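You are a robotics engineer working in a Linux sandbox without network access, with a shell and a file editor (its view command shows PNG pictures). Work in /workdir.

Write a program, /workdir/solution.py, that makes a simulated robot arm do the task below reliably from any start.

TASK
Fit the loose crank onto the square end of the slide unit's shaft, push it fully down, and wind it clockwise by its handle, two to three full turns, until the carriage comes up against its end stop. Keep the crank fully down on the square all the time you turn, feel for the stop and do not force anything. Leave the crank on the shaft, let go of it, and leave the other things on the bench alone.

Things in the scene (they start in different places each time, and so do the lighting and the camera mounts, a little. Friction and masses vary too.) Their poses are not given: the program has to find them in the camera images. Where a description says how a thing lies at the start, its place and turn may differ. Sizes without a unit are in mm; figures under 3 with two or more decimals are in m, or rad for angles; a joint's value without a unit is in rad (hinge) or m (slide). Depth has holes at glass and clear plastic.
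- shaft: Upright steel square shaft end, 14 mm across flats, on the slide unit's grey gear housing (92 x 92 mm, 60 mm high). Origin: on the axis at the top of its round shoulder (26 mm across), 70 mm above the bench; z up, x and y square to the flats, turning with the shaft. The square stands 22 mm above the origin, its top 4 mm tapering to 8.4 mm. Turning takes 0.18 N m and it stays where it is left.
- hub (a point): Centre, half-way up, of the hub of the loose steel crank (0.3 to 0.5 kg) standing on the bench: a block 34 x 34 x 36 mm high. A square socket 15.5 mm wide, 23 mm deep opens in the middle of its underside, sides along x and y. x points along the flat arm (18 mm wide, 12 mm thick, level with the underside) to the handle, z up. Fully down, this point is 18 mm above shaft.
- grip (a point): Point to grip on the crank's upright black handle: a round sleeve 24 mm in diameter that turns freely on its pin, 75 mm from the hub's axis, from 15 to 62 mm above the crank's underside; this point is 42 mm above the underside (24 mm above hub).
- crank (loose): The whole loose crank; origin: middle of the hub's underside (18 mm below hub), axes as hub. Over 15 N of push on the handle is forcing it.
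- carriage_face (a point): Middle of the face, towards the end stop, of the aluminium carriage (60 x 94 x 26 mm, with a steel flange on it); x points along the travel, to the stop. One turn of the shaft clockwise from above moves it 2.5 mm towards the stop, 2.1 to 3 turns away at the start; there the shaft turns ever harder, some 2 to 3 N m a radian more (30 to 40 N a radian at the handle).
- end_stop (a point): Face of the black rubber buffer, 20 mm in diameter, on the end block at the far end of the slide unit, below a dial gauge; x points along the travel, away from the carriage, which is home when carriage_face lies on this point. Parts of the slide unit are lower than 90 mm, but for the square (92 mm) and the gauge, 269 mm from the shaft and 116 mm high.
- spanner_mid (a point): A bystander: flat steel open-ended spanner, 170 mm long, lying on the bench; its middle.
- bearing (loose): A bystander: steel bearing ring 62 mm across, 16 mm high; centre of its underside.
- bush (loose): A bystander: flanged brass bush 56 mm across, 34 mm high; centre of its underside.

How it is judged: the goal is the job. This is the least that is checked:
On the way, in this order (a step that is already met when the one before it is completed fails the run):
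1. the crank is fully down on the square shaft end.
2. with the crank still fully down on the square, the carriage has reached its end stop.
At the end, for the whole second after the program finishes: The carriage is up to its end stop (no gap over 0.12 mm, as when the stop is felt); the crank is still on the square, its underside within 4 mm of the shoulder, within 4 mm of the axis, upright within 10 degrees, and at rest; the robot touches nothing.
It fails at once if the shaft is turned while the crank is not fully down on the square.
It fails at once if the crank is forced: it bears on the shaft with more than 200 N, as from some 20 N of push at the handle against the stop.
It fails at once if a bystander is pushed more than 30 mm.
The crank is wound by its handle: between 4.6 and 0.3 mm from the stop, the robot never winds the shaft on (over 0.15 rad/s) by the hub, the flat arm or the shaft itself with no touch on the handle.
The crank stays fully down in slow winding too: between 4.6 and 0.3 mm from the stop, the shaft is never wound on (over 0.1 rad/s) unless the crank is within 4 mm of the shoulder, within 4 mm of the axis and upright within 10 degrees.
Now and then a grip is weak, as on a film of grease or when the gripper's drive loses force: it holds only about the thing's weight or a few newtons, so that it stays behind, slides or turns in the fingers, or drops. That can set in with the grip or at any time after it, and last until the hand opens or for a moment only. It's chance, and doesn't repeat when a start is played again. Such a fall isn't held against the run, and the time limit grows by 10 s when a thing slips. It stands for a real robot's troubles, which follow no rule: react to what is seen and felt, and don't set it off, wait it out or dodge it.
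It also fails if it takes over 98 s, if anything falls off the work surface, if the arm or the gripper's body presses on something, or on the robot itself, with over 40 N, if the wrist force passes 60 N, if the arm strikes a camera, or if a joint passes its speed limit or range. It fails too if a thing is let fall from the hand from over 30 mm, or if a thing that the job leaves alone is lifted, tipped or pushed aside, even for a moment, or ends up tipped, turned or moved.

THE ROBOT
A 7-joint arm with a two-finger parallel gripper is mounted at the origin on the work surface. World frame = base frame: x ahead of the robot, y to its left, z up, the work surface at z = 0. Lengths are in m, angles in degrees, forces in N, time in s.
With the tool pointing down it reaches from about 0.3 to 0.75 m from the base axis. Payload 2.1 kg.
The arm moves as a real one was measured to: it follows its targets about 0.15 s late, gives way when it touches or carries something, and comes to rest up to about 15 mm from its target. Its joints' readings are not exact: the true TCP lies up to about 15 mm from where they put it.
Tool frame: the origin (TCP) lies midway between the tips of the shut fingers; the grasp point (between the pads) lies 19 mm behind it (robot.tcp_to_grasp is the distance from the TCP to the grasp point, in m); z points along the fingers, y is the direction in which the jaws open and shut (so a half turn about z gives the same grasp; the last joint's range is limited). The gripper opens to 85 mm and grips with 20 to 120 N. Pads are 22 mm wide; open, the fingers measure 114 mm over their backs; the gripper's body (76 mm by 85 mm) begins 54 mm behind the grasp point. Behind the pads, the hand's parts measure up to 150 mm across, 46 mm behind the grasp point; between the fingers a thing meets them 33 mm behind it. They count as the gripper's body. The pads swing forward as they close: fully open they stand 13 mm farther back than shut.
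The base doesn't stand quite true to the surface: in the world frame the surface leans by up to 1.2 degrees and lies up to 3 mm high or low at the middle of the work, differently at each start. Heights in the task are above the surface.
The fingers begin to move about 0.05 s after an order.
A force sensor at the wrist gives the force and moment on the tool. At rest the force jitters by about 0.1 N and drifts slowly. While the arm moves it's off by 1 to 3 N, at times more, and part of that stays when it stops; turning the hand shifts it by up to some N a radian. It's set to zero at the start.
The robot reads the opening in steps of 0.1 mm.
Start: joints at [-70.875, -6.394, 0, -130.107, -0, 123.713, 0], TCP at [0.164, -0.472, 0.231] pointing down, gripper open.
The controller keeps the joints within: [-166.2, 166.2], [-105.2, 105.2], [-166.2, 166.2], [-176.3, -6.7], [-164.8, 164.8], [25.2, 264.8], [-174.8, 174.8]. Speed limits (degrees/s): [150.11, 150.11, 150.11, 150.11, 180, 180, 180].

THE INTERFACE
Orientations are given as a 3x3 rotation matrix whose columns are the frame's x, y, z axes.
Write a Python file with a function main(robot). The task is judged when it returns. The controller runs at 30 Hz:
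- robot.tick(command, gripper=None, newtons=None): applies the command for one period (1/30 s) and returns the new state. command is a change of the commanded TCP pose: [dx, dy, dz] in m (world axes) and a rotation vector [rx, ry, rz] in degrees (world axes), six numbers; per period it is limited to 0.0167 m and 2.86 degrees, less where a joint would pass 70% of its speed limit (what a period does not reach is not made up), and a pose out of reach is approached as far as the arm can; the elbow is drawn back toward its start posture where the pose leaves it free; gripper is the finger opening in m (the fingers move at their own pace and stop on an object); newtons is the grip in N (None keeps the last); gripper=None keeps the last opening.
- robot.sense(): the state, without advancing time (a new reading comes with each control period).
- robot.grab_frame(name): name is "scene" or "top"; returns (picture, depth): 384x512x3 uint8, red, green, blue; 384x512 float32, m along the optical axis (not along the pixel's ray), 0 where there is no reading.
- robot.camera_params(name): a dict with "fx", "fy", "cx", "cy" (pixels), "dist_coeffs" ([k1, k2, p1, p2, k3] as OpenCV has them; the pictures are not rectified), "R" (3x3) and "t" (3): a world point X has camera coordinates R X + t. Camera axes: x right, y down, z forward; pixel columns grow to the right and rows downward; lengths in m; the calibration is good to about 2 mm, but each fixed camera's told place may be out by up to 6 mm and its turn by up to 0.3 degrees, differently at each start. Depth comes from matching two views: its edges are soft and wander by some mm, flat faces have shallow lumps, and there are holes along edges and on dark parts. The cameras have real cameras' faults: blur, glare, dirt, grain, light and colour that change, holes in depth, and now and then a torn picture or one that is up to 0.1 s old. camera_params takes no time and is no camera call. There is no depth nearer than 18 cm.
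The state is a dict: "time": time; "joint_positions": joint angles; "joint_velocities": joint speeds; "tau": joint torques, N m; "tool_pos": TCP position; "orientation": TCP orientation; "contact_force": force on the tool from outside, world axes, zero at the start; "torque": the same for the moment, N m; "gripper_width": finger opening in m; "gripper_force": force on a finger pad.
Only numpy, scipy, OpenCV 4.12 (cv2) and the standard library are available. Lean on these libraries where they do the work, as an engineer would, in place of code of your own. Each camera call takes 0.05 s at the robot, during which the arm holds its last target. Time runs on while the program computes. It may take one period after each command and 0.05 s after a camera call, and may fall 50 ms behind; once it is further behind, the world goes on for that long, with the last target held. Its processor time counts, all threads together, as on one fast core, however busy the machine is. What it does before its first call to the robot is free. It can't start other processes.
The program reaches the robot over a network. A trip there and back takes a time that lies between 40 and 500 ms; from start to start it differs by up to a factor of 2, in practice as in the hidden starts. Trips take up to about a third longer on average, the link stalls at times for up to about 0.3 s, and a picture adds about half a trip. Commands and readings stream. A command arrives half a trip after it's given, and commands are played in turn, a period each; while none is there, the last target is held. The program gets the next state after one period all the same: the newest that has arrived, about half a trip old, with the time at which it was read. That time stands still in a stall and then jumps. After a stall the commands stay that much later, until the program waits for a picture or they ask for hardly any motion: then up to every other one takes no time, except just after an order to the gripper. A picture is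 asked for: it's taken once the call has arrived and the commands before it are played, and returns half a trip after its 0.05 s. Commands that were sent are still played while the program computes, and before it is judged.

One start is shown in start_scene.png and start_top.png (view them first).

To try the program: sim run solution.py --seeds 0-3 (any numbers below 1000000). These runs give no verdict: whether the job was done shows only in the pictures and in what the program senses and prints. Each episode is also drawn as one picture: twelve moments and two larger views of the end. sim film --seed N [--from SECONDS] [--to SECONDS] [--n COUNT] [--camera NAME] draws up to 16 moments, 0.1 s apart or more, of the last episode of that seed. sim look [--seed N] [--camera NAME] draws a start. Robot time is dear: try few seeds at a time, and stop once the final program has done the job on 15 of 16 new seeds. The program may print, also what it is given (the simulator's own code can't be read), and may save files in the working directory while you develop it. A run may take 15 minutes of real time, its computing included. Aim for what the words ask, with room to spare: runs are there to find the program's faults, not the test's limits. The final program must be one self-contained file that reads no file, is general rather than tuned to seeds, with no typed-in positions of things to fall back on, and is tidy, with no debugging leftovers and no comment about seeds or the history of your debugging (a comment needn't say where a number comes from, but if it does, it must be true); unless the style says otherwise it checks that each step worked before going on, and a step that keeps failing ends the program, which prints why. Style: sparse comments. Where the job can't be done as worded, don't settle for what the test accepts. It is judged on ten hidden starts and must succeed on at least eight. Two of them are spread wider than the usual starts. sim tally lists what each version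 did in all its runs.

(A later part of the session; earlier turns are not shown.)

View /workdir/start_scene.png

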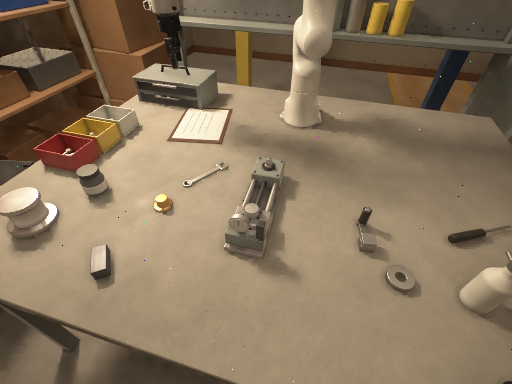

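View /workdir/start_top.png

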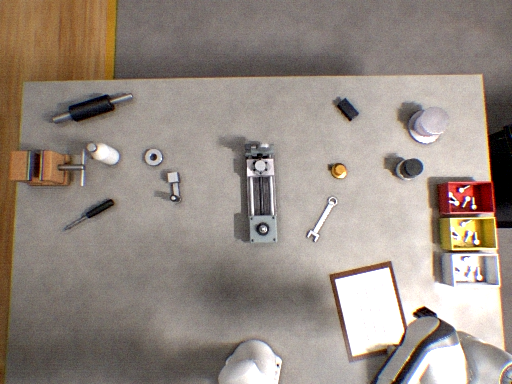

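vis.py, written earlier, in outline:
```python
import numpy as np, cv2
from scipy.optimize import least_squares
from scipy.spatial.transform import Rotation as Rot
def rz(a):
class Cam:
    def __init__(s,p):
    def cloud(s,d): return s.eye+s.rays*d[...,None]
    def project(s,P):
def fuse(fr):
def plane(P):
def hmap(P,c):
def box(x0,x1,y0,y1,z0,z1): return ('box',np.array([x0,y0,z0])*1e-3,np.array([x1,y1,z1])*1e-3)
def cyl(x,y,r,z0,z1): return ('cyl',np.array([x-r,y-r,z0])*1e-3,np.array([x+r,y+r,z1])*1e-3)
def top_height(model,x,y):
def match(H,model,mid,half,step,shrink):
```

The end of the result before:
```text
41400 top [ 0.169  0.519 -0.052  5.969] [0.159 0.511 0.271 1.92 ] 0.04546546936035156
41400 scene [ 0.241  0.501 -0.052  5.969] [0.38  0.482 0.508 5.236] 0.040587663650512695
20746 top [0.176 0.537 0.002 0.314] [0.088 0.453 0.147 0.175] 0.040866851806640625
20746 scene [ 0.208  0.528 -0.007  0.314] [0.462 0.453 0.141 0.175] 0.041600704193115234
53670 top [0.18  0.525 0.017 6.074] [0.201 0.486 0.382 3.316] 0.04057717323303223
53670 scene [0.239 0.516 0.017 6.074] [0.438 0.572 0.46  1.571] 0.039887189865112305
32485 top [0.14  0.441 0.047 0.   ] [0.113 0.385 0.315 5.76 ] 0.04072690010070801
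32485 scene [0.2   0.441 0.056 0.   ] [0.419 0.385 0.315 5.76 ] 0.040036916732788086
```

```bash
cd /workdir; cat > exp_body.py <<'E'
import pickle
class Arm:
    def __init__(s,robot):
        s.r=robot; s.s=robot.sense(); s.p=np.array([.164,-.472,.231]); s.R=down(np.radians(-70.875)); s.log=[]; s.tag=''
    def to(s,p,R=None,**k):
        R=s.R if R is None else R
        s.s=s.r.tick(np.r_[p-s.p,Rot.from_matrix(R@s.R.T).as_rotvec(degrees=True)],**k); s.p=np.array(p); s.R=R
        s.log.append((s.tag,s.p.copy(),s.R.copy(),s.s))
    def move(s,p,R=None,v=.3,T=None,**k):
        R=s.R if R is None else R
        p0,R0=s.p.copy(),s.R.copy(); w=Rot.from_matrix(R@R0.T).as_rotvec()
        T=T or max(1.5*np.linalg.norm(p-p0)/v,1.5*np.linalg.norm(w)/1.2,.2); n=int(T*30)+1
        for i in range(1,n+1):
            u=i/n; u=u*u*(3-2*u); s.to(p0+u*(p-p0),Rot.from_rotvec(u*w).as_matrix()@R0,**k)
    def wait(s,T,**k):
        for i in range(int(T*30)): s.to(s.p,**k)
def down(yaw): return rz(yaw)@np.diag([1.,-1,-1])
def main(robot):
    a=Arm(robot); out={'cam':{n:robot.camera_params(n) for n in ('top','scene')},'shots':{}}
    def shot(tag,n=3):
        fr={c:[robot.grab_frame(c) for i in range(n)] for c in ('top','scene')}
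        out['shots'][tag]=(fr,robot.sense()); return fr
    fr=shot('start'); c=Cam(out['cam']['top']); P=c.cloud(fuse(fr['top'])[1]); pl=plane(P); H=hmap(P,pl)
    u=match(H,UNIT,.117,(.185,.065),6,3); k=match(H,CRANK,.035,(.066,.03),10,2); print(u,k)
    yaw=(k[3]+np.pi/2)%np.pi-np.pi/2
    a.tag='go'; a.move(np.array([u[1],u[2],.2]),down(0)); a.wait(.8); shot('open',2)
    a.tag='down'; a.move(np.array([u[1],u[2],.135]),gripper=0.); a.wait(1); shot('shut',2)
    c0=a.p.copy()
    for ax in range(3):
        a.tag='ramp%d'%ax; e=np.eye(3)[ax]
        for d in (.015,0):
            for i in range(45): a.to(a.p+e*(.015 if d else -.015)/45)
            a.wait(.5)
    a.tag='circle'; a.move(c0+[.075,0,0])
    for i in range(1,190): t=-i/30; a.to(c0+.075*np.array([np.cos(t),np.sin(t),0]))
    a.wait(.6)
    a.tag='go2'; m=np.array([u[1]-.12,u[2]+.0,.135]); a.move(m); a.move(m*[1,1,0]+[0,0,.03]); a.wait(.6)
    a.tag='touch'; f0=a.s['contact_force'].copy()
    while a.s['contact_force'][2]-f0[2]<10 and a.p[2]>-.04: a.to(a.p+[0,0,-.0005])
    a.wait(.7); a.tag='slide'; a.move(a.p+[0,.02,0],T=1.5); a.wait(.4); a.tag='up'; a.move(a.p+[0,0,.03],T=2); a.wait(.3)
    a.tag='go3'; a.move(a.p*[1,1,0]+[0,0,.15],gripper=.085); a.move(np.array([k[1],k[2],.10]),down(yaw)); a.wait(.8); shot('hover',2)
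    out['log']=a.log; pickle.dump(out,open('/workdir/data/e_%d.pkl'%int(abs(out['cam']['top']['t'][0])*1e6),'wb'))
E
cat vis.py exp_body.py > exp.py; sim run exp.py --seeds 0-1; ls pics data
cat > plot.py <<'E'
import numpy as np, cv2
COL=[(0,0,220),(0,150,0),(220,0,0),(0,0,0),(180,0,180),(0,160,200)]
def plot(panels,t,tags,fn,W=1800,Hh=230):
    ims=[]
    for name,Y in panels:
        Y=np.asarray(Y,float).reshape(len(t),-1); im=np.full((Hh,W,3),255,np.uint8); lo,hi=np.nanmin(Y),np.nanmax(Y); hi+=1e-9
        fx=lambda x:60+(x-t[0])/(t[-1]-t[0])*(W-70); fy=lambda y:Hh-18-(y-lo)/(hi-lo)*(Hh-36)
        st=10**np.floor(np.log10((hi-lo)/3)); st*= 5 if (hi-lo)/st>20 else 2 if (hi-lo)/st>9 else 1
        for y in np.arange(np.ceil(lo/st)*st,hi,st):
            cv2.line(im,(60,int(fy(y))),(W,int(fy(y))),(225,)*3); cv2.putText(im,'%.4g'%round(y,6),(2,int(fy(y))+4),0,.42,(0,0,0))
        for x in np.arange(np.ceil(t[0]),t[-1],1 if t[-1]-t[0]<45 else 2):
            cv2.line(im,(int(fx(x)),0),(int(fx(x)),Hh),(238,)*3); cv2.putText(im,'%d'%x,(int(fx(x)),Hh-3),0,.4,(0,0,0))
        n=0
        for i in range(len(t)):
            if i==0 or tags[i]!=tags[i-1]:
                n+=1; cv2.line(im,(int(fx(t[i])),0),(int(fx(t[i])),Hh),(150,)*3)
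                if not ims: cv2.putText(im,tags[i],(int(fx(t[i]))+2,24+12*(n%3)),0,.42,(90,)*3)
        for j in range(Y.shape[1]): cv2.polylines(im,[np.c_[fx(t),fy(np.nan_to_num(Y[:,j]))].astype(np.int32)],False,COL[j%6],1,cv2.LINE_AA)
        cv2.putText(im,name,(70,12),0,.5,(0,0,0)); ims.append(im)
    cv2.imwrite(fn,np.vstack(ims))
E
cat > pl1.py <<'E'
from plot import *
import pickle,sys
from scipy.spatial.transform import Rotation as Rot
d=pickle.load(open(sys.argv[1],'rb')); L=d['log']
if len(sys.argv)>2: L=[l for l in L if float(sys.argv[2])<=l[3]['time']<=float(sys.argv[3])]
g=lambda k:np.array([l[3][k] for l in L]); t=g('time'); C=np.array([l[1] for l in L]); P=g('tool_pos')
E=np.array([Rot.from_matrix(l[3]['orientation']@l[2].T).as_rotvec(degrees=True) for l in L])
plot([('pos',np.c_[P-P[-1],C-P[-1]]*1e3),('pos-cmd',np.clip((P-C)*1e3,-25,25)),('rot err',np.clip(E,-4,4)),('F',g('contact_force')),('M',g('torque')),('w,gf',np.c_[g('gripper_width')*1e3,g('gripper_force')])],t,[l[0] for l in L],'a.png')
E
python3 pl1.py data/e_41400.pkl
```

View /workdir/a.png

```text
seed 0: ran (41.46 s, 0.16 s of it while the program computed)
  peaks (forces smoothed over 0.04 s; joint_speed as a share of its limit): {'wrist_N': 13.49, 'joint_speed': 0.55}
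  printed:
    (np.float32(0.16998833), np.float64(0.518726387593467), np.float64(-0.051845011658131095), np.float64(5.969026041820607)) (np.float32(0.18234742), np.float64(0.5114707050163985), np.float64(0.2706107582724931), np.float64(1.9198621771937625))
seed 1: ran (39.64 s, 0.18 s of it while the program computed)
  peaks (forces smoothed over 0.04 s; joint_speed as a share of its limit): {'wrist_N': 10.68, 'joint_speed': 0.4}
  printed:
    (np.float32(0.18168265), np.float64(0.536726387593467), np.float64(0.001845011658131189), np.float64(0.3141592653589793)) (np.float32(0.10567969), np.float64(0.45303172864457275), np.float64(0.1474223137816574), np.float64(0.17453292519943295))
seed 0 drawn, picture: /workdir/pics/film_6_0.png
seed 1 drawn, picture: /workdir/pics/film_6_1.png
2 run
data:
e_20746.pkl
e_41400.pkl
p_20746.pkl
p_32485.pkl
p_41400.pkl
p_53670.pkl

pics:
film_6_0.png
film_6_1.png
```

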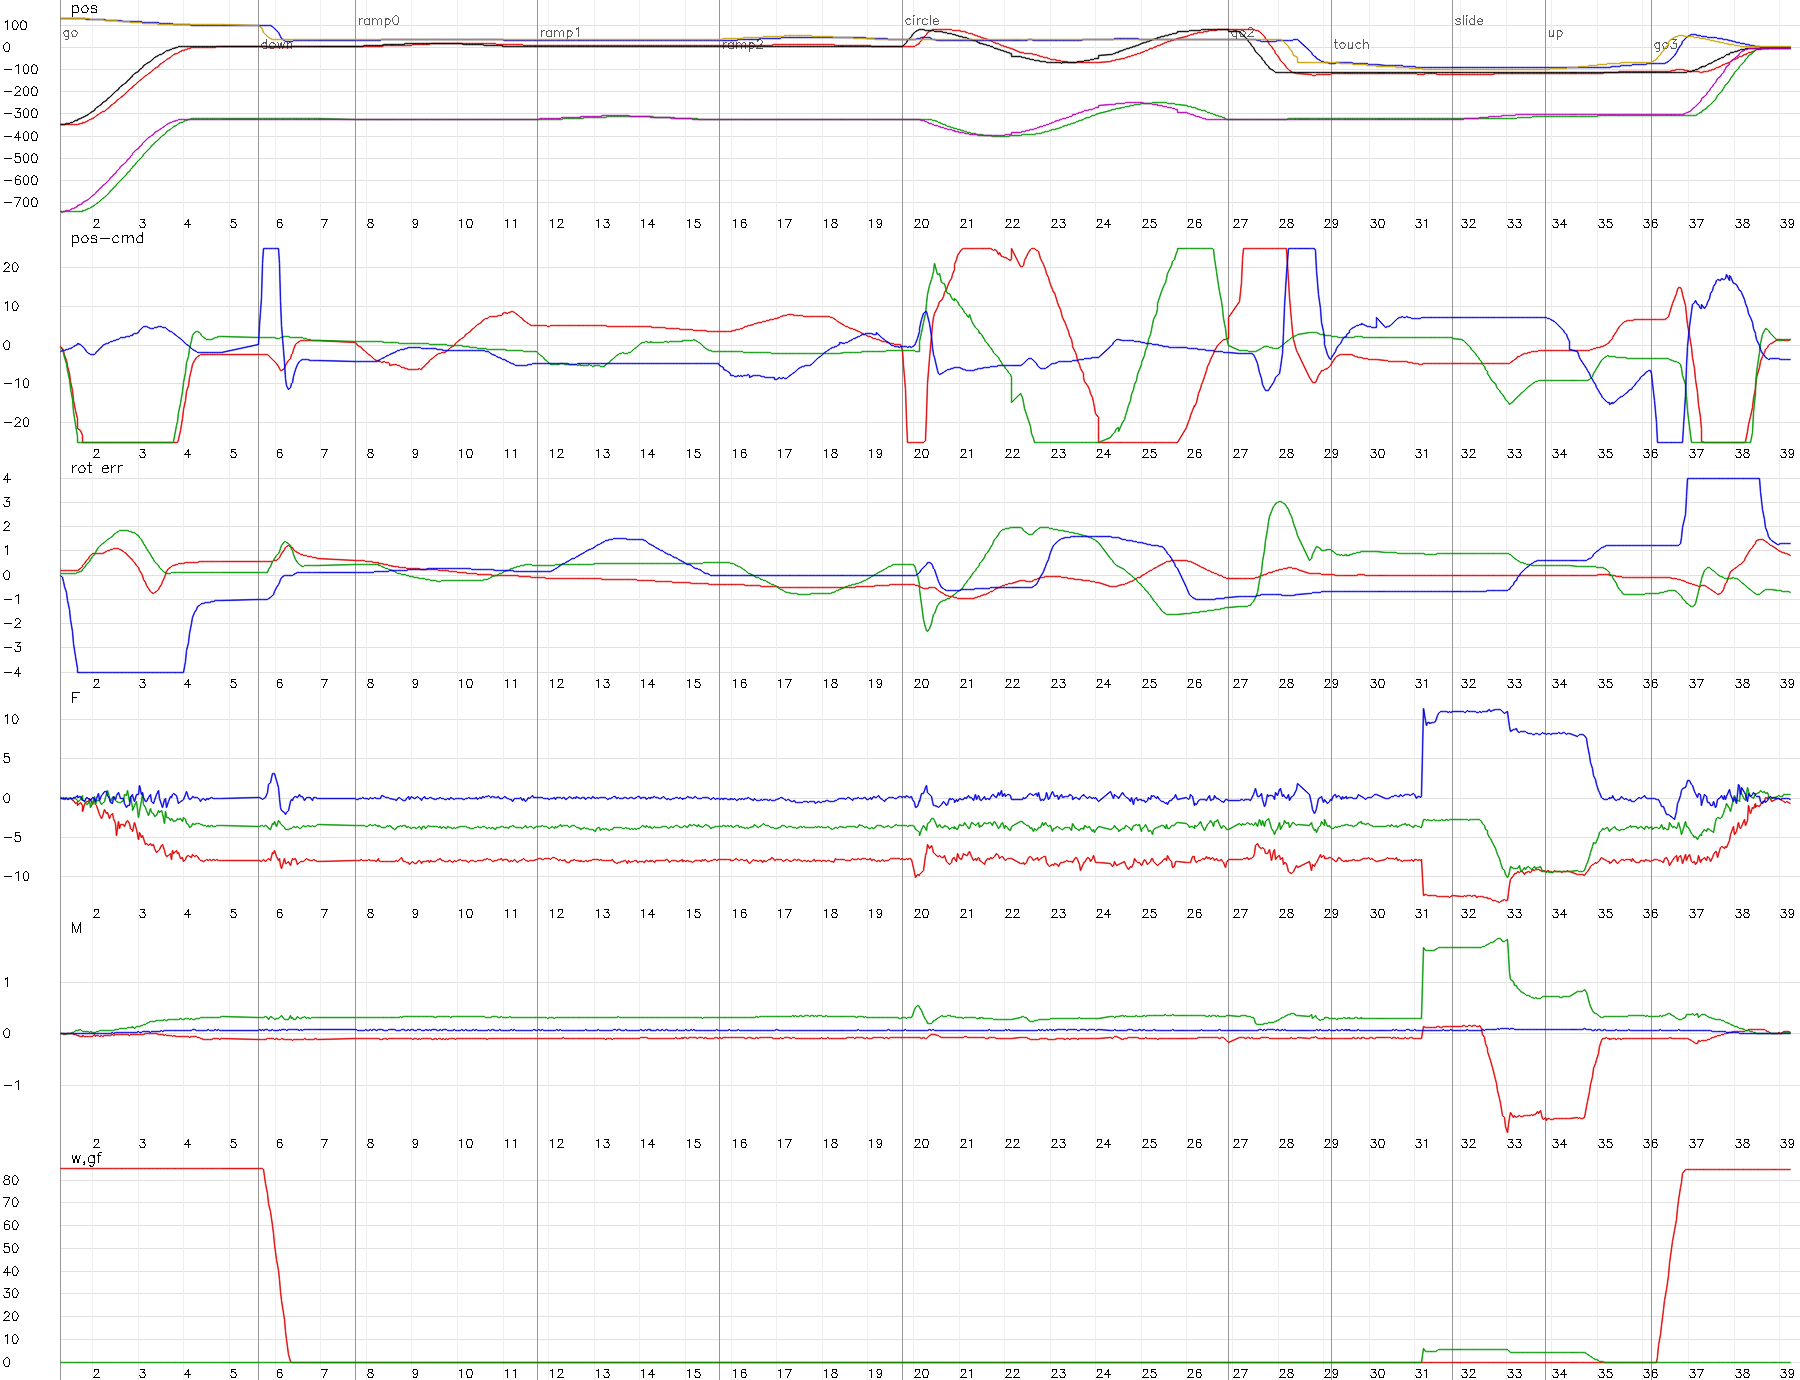

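```bash
cd /workdir; python3 pl1.py data/e_20746.pkl 26 35; cp a.png b.png; cat > pl2.py <<'E'
from plot import *
import pickle,sys
d=pickle.load(open(sys.argv[1],'rb')); L=d['log']
L=[l for l in L if float(sys.argv[2])<=l[3]['time']<=float(sys.argv[3])]
g=lambda k:np.array([l[3][k] for l in L]); t=g('time'); C=np.array([l[1] for l in L]); P=g('tool_pos'); Q=g('joint_positions'); T=g('tau')
plot([('pos',np.c_[P-C[0],C-C[0]]*1e3),('q 1,2,3,4',(Q-Q[0])[:,:4]),('q 5 6 7',(Q-Q[0])[:,4:]),('tau',(T-T[0])[:,:4]),('dt',np.gradient(t))],t,[l[0] for l in L],'a.png',Hh=280)
E
python3 pl2.py data/e_41400.pkl 7.7 19.8
cat > v2.py <<'E'
from vis import *
import pickle
rows=[]
for nm in ('41400','20746'):
  d=pickle.load(open(f'data/e_{nm}.pkl','rb'))
  for n in ('scene',):
    c=Cam(d['cam'][n]); r=[];r2=[]
    for tag in ('open','shut','hover'):
        fr,s=d['shots'][tag]; im,D=fuse(fr[n]); u,v=c.project(s['tool_pos'])[0]; x,y=int(u)-37,int(v)-45
        a=cv2.resize(im[y:y+70,x:x+74,::-1].astype(np.uint8),None,fx=4,fy=4,interpolation=cv2.INTER_CUBIC)
        z0=(c.R@s['tool_pos']+c.t)[2]
        b=cv2.resize(cv2.applyColorMap(np.clip(np.nan_to_num(D[y:y+70,x:x+74]-z0+.1)/.25*255,0,255).astype(np.uint8),cv2.COLORMAP_TURBO),None,fx=4,fy=4,interpolation=0)
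        for i in (a,b): cv2.circle(i,(int((u-x+.5)*4),int((v-y+.5)*4)),2,(255,0,255),-1)
        r+= [a,b]
    rows.append(np.hstack(r))
  rows.append(cv2.resize(np.hstack([d['shots'][tag][0]['top'][0][0][60:330,110:406,::-1] for tag in ('open','shut','hover')]),(1776,540)))
cv2.imwrite('c.png',np.vstack(rows))
E
python3 v2.py
```

View /workdir/a.png

View /workdir/b.png

View /workdir/c.png

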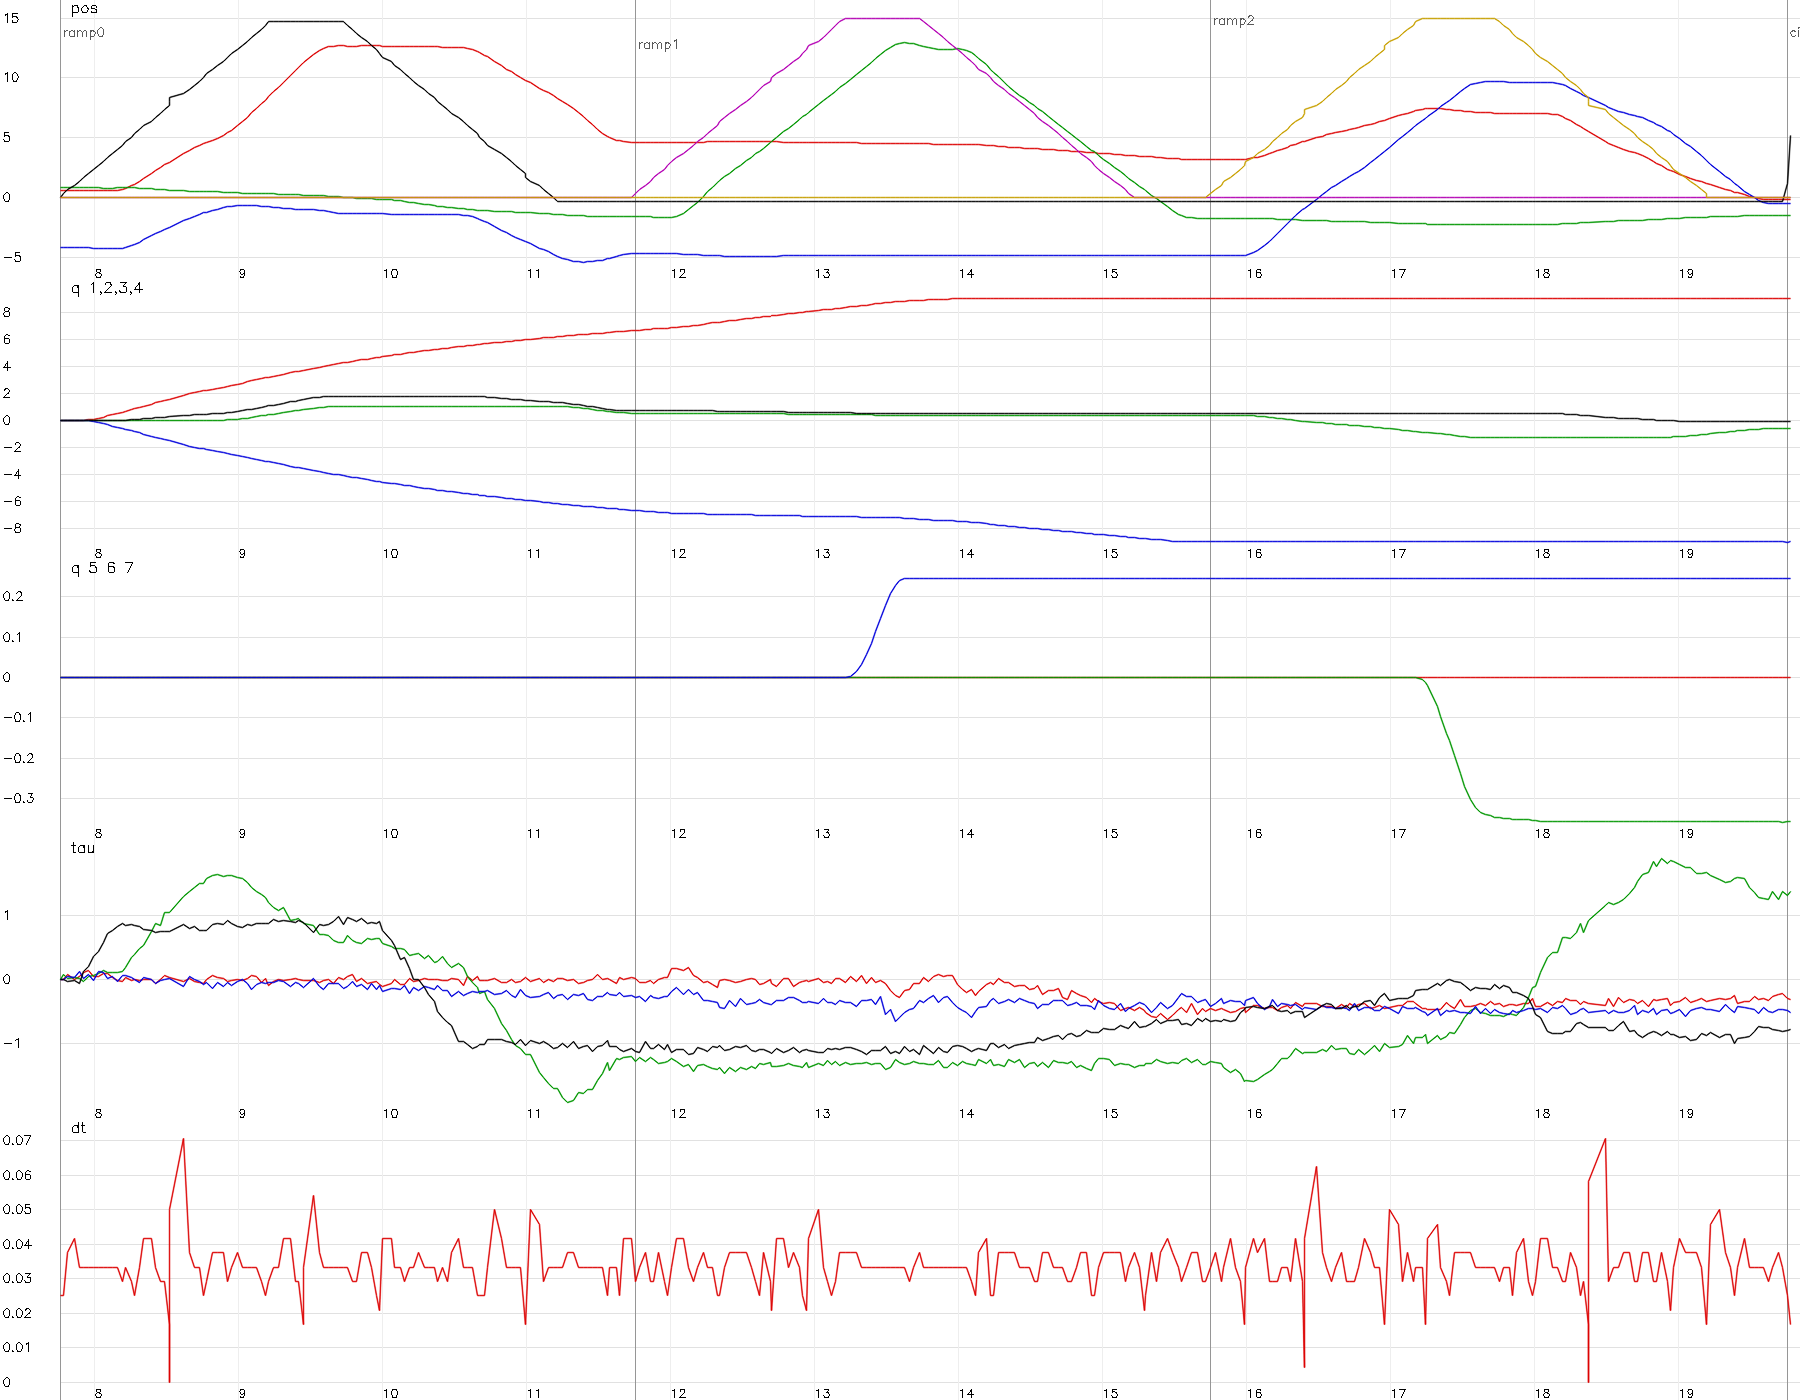

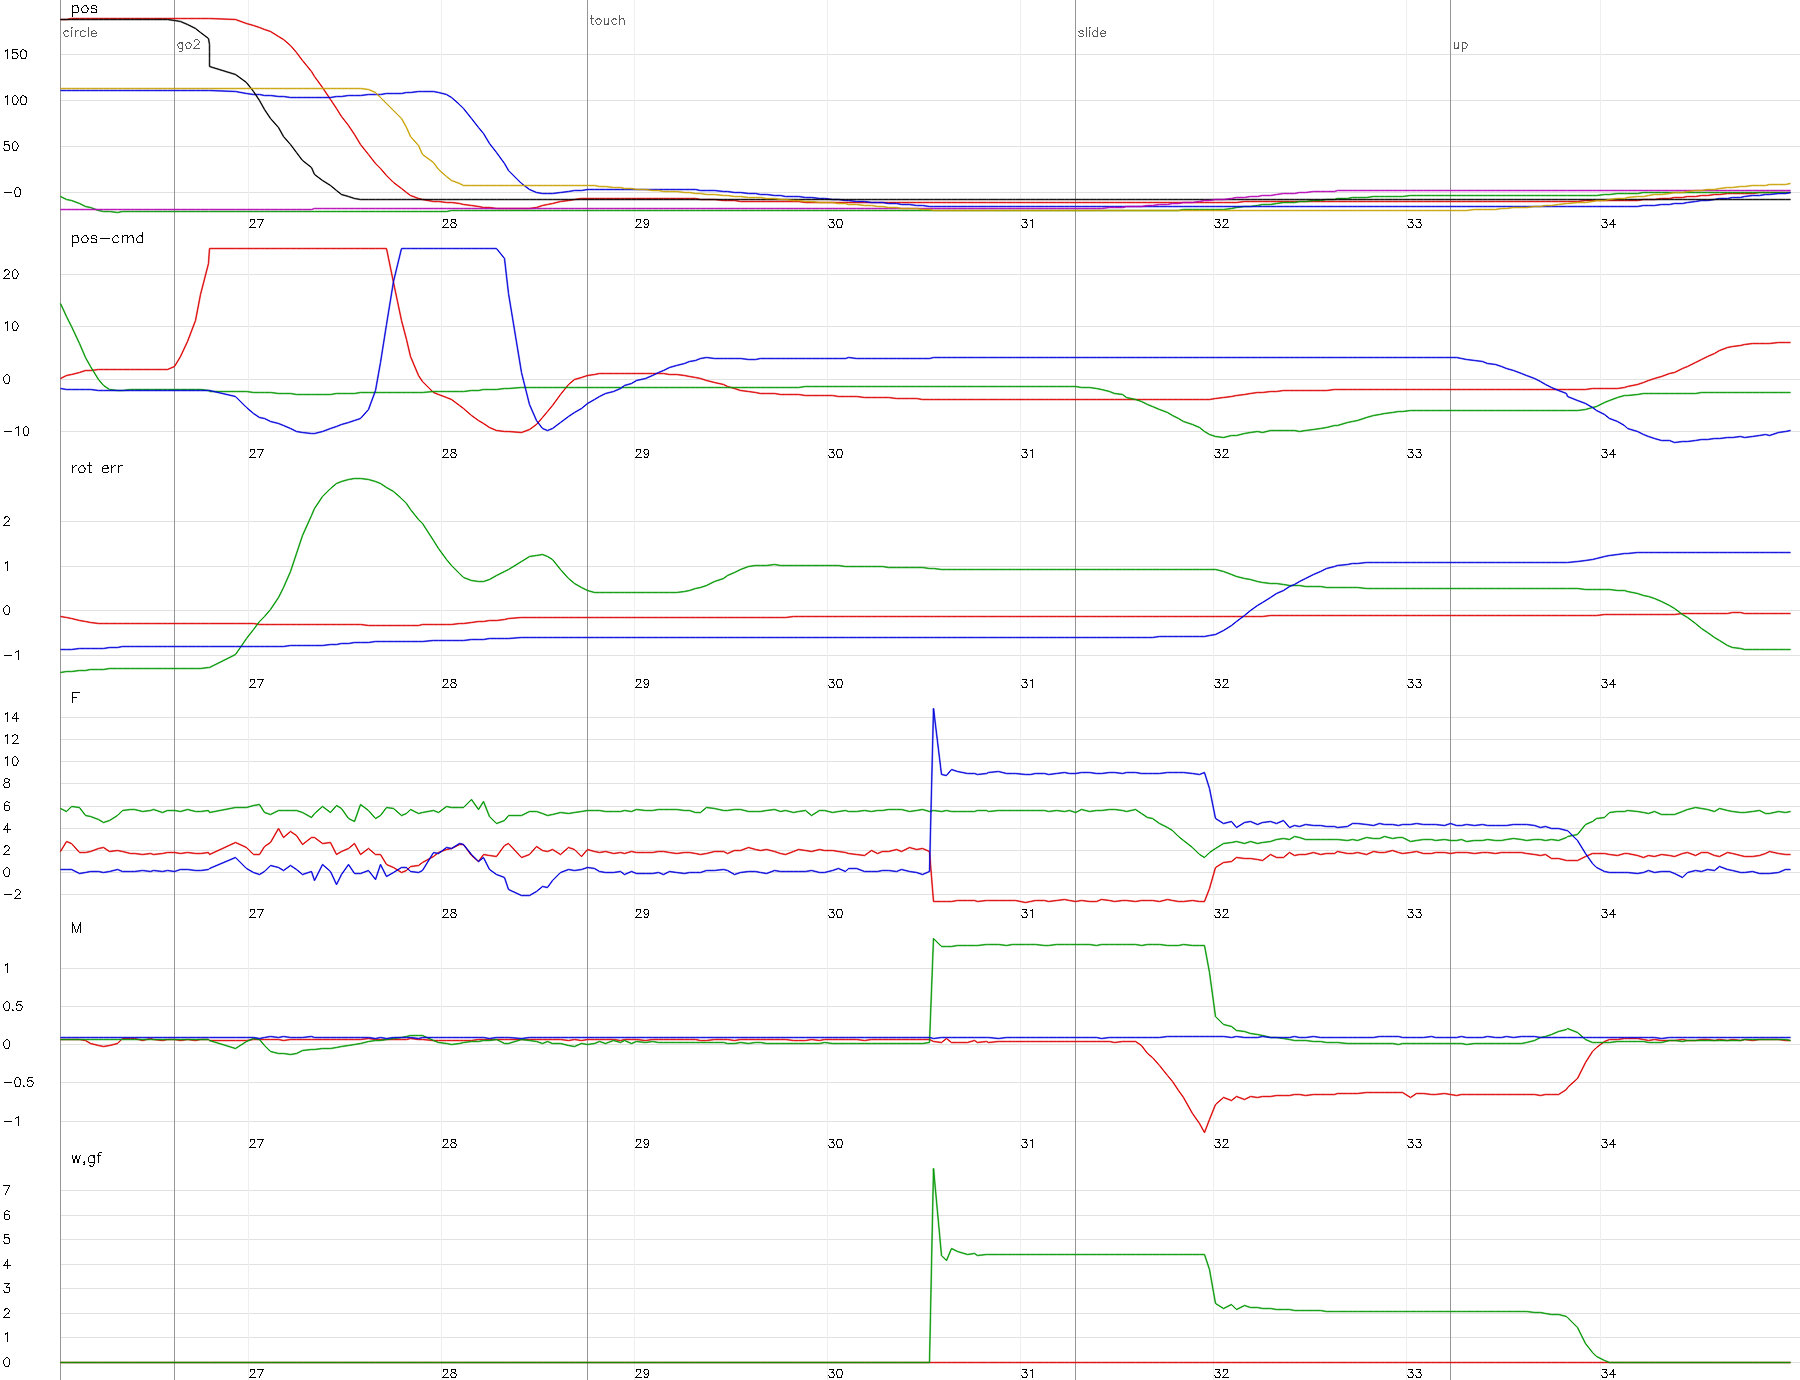

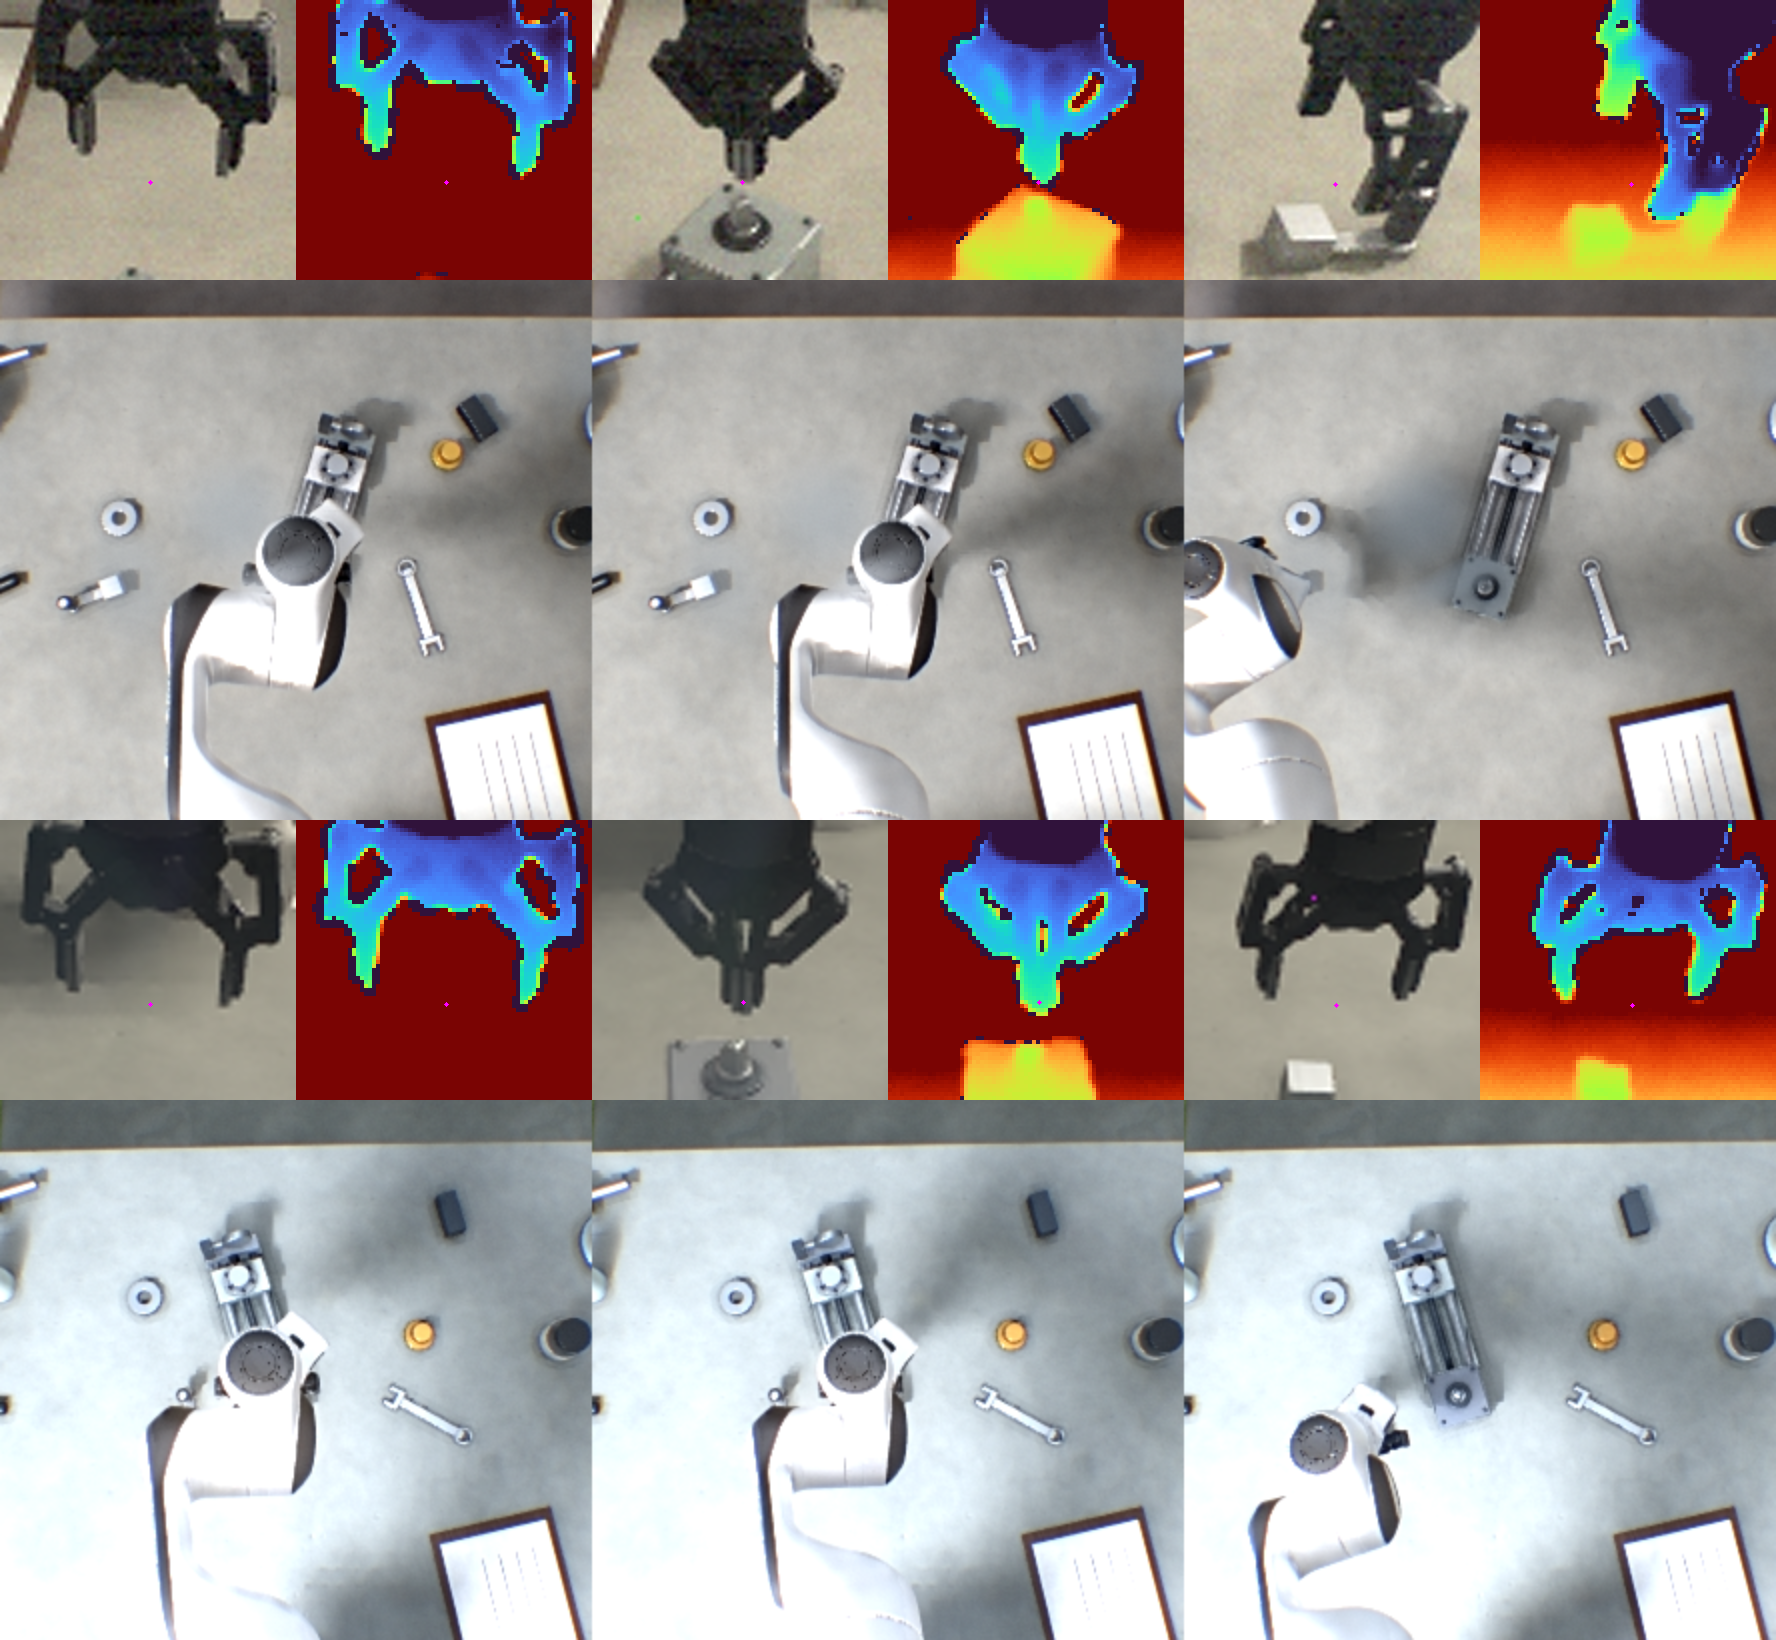

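```bash
cd /workdir; cat > fit.py <<'E'
from vis import *
def hand_model(w):
    h=w*500; back=13*(max(w-.03,0)/.055)**2+.8*min(w/.03,1)
    parts=[cyl(0,0,39,73,150),box(-30,30,-40,40,62,90)]
    for s in (1,-1):
        y=sorted((s*h,s*(h+8))); parts.append(box(-11,11,*y,back,back+38))
        y=sorted((s*h,s*(h+14))); parts.append(box(-8,8,*y,back+8,back+48))
    return parts
def cast2(model,o,d):
    o=o.astype(np.float32); out=np.full(d.shape[1],np.inf,np.float32); inv=1/np.where(abs(d)<1e-9,np.float32(1e-9),d)
    for kind,lo,hi in model:
        a,b=(lo-o).astype(np.float32)[:,None]*inv,(hi-o).astype(np.float32)[:,None]*inv
        n,f=np.minimum(a,b),np.maximum(a,b)
        if kind=='box': n,f=n.max(0),f.min(0)
        else:
            q=(o-(lo+hi)/2)[:2].astype(np.float32); r=float(hi[0]-lo[0])/2
            A=d[0]**2+d[1]**2; B=q@d[:2]; disc=A*r*r-(q[0]*d[1]-q[1]*d[0])**2; s=np.sqrt(np.maximum(disc,0))
            n,f=np.maximum(n[2],(-B-s)/A),np.where(disc>0,np.minimum(f[2],(-B+s)/A),-1)
        out=np.where((n<f)&(n<out),n,out)
    return out
def corners(model): return np.array([[x,y,z] for _,lo,hi in model for x in (lo[0],hi[0]) for y in (lo[1],hi[1]) for z in (lo[2],hi[2])])
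def fit(cam,D,bg,bodies,x0,steps,prior,sig=1.0,iters=8,fat=0,ignore=None):
    """bodies(x) -> [(model,R,p)]"""
    uv=cam.project(np.vstack([corners(m)@R.T+p for m,R,p in bodies(x0)]))
    u0,v0=np.maximum(uv.min(0).astype(int)-7,0); u1,v1=np.minimum(uv.max(0).astype(int)+8,[512,384])
    win=np.s_[v0:v1,u0:u1]; D=D[win]; h,w=D.shape; S=2
    rays=cv2.resize(cam.rays[win].astype(np.float32),None,fx=S,fy=S).reshape(-1,3).T.copy()
    B=cv2.resize(bg[win].astype(np.float32),None,fx=S,fy=S)
    def draw(bs):
        z=B.ravel()
        for m,R,p in bs: z=np.minimum(z,cast2(m,R.T@(cam.eye-p),R.T.astype(np.float32)@rays))
        return z.reshape(B.shape)
    def render(x):
        z=draw(bodies(x))
        if fat: z=cv2.erode(z,np.ones((3,3)))*fat+z*(1-fat)
        return cv2.GaussianBlur(cv2.resize(z,(w,h),interpolation=cv2.INTER_AREA),(0,0),sig)
    x=np.array(x0,float); steps=np.array(steps); prior=np.array(prior)
    for it in range(iters):
        M=render(x); near=cv2.resize((draw(bodies(x))<B-.002).astype(np.float32),(w,h),interpolation=cv2.INTER_AREA)>0
        k=(cv2.dilate(near.astype(np.uint8),np.ones((5,5)))>0)&np.isfinite(D)
        if ignore is not None:
            k&=cv2.dilate(cv2.resize((draw(ignore(x))<B-.002).astype(np.float32),(w,h),interpolation=cv2.INTER_AREA),np.ones((3,3)))==0
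        g=cv2.dilate(np.hypot(*np.gradient(M)),np.ones((3,3)))
        sd=np.hypot(.002,.35*g)[k]; r=(D-M)[k]/sd
        J=np.array([(render(x+e)-render(x-e))[k]/2/sd for e in np.diag(steps)]).T
        c=max(1.5,6*.6**it); W=1/(1+(r/c)**2)
        Pm=np.diag((steps/prior)**2)*9
        dx=np.linalg.solve(J.T@(J*W[:,None])+Pm,J.T@(W*r)-Pm@((x-x0)/steps)); x+=dx*steps
    res=np.zeros((h,w)); res[k]=r
    return x,np.mean(abs(r)<2),(D,M,res)
def plane_depth(cam,c):
    n=np.array([-c[0],-c[1],1]); return (c[2]-n@cam.eye)/(cam.rays@n)
def tilt(c): return Rot.from_rotvec([c[1],-c[0],0]).as_matrix()
def show(dbg,size=(300,260)):
    D,M,res=dbg; lo=M.min(); f=lambda a:cv2.resize(cv2.applyColorMap(np.clip(np.nan_to_num(a)*255,0,255).astype(np.uint8),cv2.COLORMAP_TURBO),size,interpolation=0)
    return np.hstack([f((D-lo)/.2),f((M-lo)/.2),f(res/8+.5)])
E
cat > t3.py <<'E'
from fit import *
import pickle,time
np.set_printoptions(precision=1,suppress=True,linewidth=200)
rows=[]
for name in ['41400','20746','53670','32485']:
    d=pickle.load(open(f'data/p_{name}.pkl','rb')); r=[]
    for n in ('top','scene'):
        c=Cam(d[n]['p']); im,D=fuse(d[n]['f']); P=c.cloud(D); pl=plane(P); bg=plane_depth(c,pl); T=tilt(pl)
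        if n=='top': H=hmap(P,pl); u=match(H,UNIT,.117,(.185,.065),6,3); k=match(H,CRANK,.035,(.066,.03),10,2)
        o=[]
        for nm,m,g in (('crank',CRANK,k),('hous',HOUSING,u)):
          for sig,fat in ((1,0),(1.3,0),(1,1),(1.3,1)):
            x0=np.array([g[1],g[2],pl@[g[1],g[2],1],g[3]]); t=time.time()
            x,q,dbg=fit(c,D,bg,lambda x:[(m,T@rz(x[3]),x[:3])],x0,[.001,.001,.001,.02],[.02,.02,.01,.3],sig=sig,fat=fat)
            print(name,n,nm,sig,fat,x[:2]*1e3,round((x[2]-pl@[x[0],x[1],1])*1e3,1),round(np.degrees(x[3]),1),round(q,2),'%.2f'%np.sqrt(np.minimum(dbg[2][dbg[2]!=0]**2,9).mean()),round(time.time()-t,2))
            if n=='scene' and (sig,fat)==(1,0): r.append(show(dbg))
    rows.append(np.hstack(r))
cv2.imwrite('a.png',np.vstack(rows))
E
python3 t3.py
```

View /workdir/a.png

```text
41400 top crank 1 0 [512.6 269.4] 0.7 110.4 0.98 0.81 0.02
41400 top crank 1.3 0 [512.9 269.3] 1.2 110.7 0.98 0.90 0.01
41400 top crank 1 1 [512.8 270.9] -1.6 110.4 0.89 1.16 0.01
41400 top crank 1.3 1 [512.6 270.6] -1.4 110.3 0.87 1.27 0.01
41400 top hous 1 0 [511.4 -52.6] 0.6 341.6 0.93 1.01 0.03
41400 top hous 1.3 0 [511.4 -52.6] 0.8 341.4 0.92 1.06 0.03
41400 top hous 1 1 [512.5 -53.2] -0.5 341.6 0.89 1.19 0.03
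41400 top hous 1.3 1 [512.5 -53.1] -0.4 341.7 0.88 1.24 0.03
41400 scene crank 1 0 [505.6 266.3] -0.7 110.5 0.99 0.65 0.02
41400 scene crank 1.3 0 [505.7 266.1] -0.4 110.3 0.98 0.79 0.02
41400 scene crank 1 1 [504.5 267.1] -3.2 110.9 0.93 1.09 0.02
41400 scene crank 1.3 1 [504.5 267. ] -3.0 110.9 0.88 1.26 0.02
41400 scene hous 1 0 [505.1 -55. ] -0.3 344.4 0.77 1.51 0.03
41400 scene hous 1.3 0 [505.  -54.8] -0.3 344.4 0.77 1.54 0.03
41400 scene hous 1 1 [504.5 -56.4] -1.9 344.7 0.7 1.74 0.03
41400 scene hous 1.3 1 [504.3 -56.2] -1.9 344.9 0.68 1.78 0.03
20746 top crank 1 0 [452.2 148.5] -0.9 9.8 1.0 0.69 0.01
20746 top crank 1.3 0 [452.2 148.4] -0.3 9.9 0.98 0.83 0.01
20746 top crank 1 1 [452.7 149.7] -3.5 9.0 0.86 1.34 0.01
20746 top crank 1.3 1 [452.5 149. ] -3.4 10.0 0.82 1.47 0.01
20746 top hous 1 0 [525.7   7.7] 0.9 16.4 0.92 1.11 0.03
20746 top hous 1.3 0 [525.8   7.7] 1.1 16.2 0.91 1.15 0.03
20746 top hous 1 1 [526.9   7.9] -0.3 15.5 0.85 1.32 0.03
20746 top hous 1.3 1 [526.8   7.8] -0.2 15.4 0.85 1.36 0.03
20746 scene crank 1 0 [458.9 138.4] -0.7 9.3 0.97 0.82 0.01
20746 scene crank 1.3 0 [459.2 138.4] -0.3 9.3 0.94 1.02 0.01
20746 scene crank 1 1 [457.1 139.1] -2.7 9.2 0.88 1.21 0.01
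20746 scene crank 1.3 1 [457.3 139.3] -2.4 8.9 0.83 1.41 0.01
20746 scene hous 1 0 [531.4  -3.8] -0.4 14.2 0.77 1.55 0.03
20746 scene hous 1.3 0 [531.6  -3.9] -0.3 14.3 0.75 1.61 0.03
20746 scene hous 1 1 [530.3  -3.6] -1.8 13.4 0.74 1.65 0.03
20746 scene hous 1.3 1 [530.4  -3.6] -1.7 13.3 0.71 1.71 0.03
53670 top crank 1 0 [486.3 373.4] -1.1 185.3 0.98 0.84 0.01
53670 top crank 1.3 0 [486.2 373.3] -0.9 185.3 0.95 0.99 0.01
53670 top crank 1 1 [485.8 374.2] -2.9 184.3 0.86 1.30 0.01
53670 top crank 1.3 1 [485.8 374. ] -3.0 184.4 0.84 1.44 0.01
53670 top hous 1 0 [522.6  21.6] 0.1 345.0 0.91 1.09 0.03
53670 top hous 1.3 0 [522.7  21.6] 0.3 345.1 0.9 1.16 0.03
53670 top hous 1 1 [523.5  21.2] -0.9 344.8 0.91 1.11 0.03
53670 top hous 1.3 1 [523.4  21.3] -0.9 344.9 0.9 1.15 0.03
53670 scene crank 1 0 [476.1 378.6] -0.6 186.5 1.0 0.57 0.02
53670 scene crank 1.3 0 [476.2 378.6] -0.3 186.5 0.98 0.77 0.02
53670 scene crank 1 1 [474.4 379.5] -3.1 186.5 0.93 1.07 0.02
53670 scene crank 1.3 1 [474.5 379.5] -2.9 186.5 0.87 1.26 0.02
53670 scene hous 1 0 [515.8  26. ] -0.7 346.1 0.81 1.48 0.03
53670 scene hous 1.3 0 [515.9  26. ] -0.6 346.3 0.8 1.51 0.03
53670 scene hous 1 1 [515.6  24.5] -2.2 346.9 0.67 1.79 0.03
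53670 scene hous 1.3 1 [515.3  24.8] -2.2 347.2 0.67 1.79 0.03
32485 top crank 1 0 [390.6 315.4] -0.0 325.1 0.96 0.92 0.01
32485 top crank 1.3 0 [390.4 315.3] 0.4 325.1 0.95 1.04 0.01
32485 top crank 1 1 [390.1 316.4] -2.6 326.2 0.83 1.44 0.01
32485 top crank 1.3 1 [390.5 316.4] -3.1 325.9 0.78 1.57 0.01
32485 top hous 1 0 [441.1  43.5] 0.1 3.1 0.93 1.06 0.02
32485 top hous 1.3 0 [441.4  43.5] 0.2 2.9 0.9 1.16 0.02
32485 top hous 1 1 [441.4  43.6] -0.8 2.9 0.89 1.20 0.02
32485 top hous 1.3 1 [441.4  44. ] -0.8 3.3 0.88 1.25 0.02
32485 scene crank 1 0 [390.  320.4] -1.4 327.2 0.99 0.70 0.02
32485 scene crank 1.3 0 [390.3 320.3] -1.1 327.3 0.97 0.89 0.01
32485 scene crank 1 1 [387.6 319.8] -4.7 328.1 0.87 1.25 0.02
32485 scene crank 1.3 1 [387.7 319.7] -4.4 328.1 0.84 1.43 0.02
32485 scene hous 1 0 [441.5  48.6] -0.1 2.4 0.78 1.50 0.03
32485 scene hous 1.3 0 [441.8  48.6] 0.0 2.5 0.76 1.58 0.03
32485 scene hous 1 1 [440.5  48.8] -1.6 1.8 0.73 1.68 0.03
32485 scene hous 1.3 1 [440.8  48.8] -1.6 2.7 0.7 1.75 0.03
```

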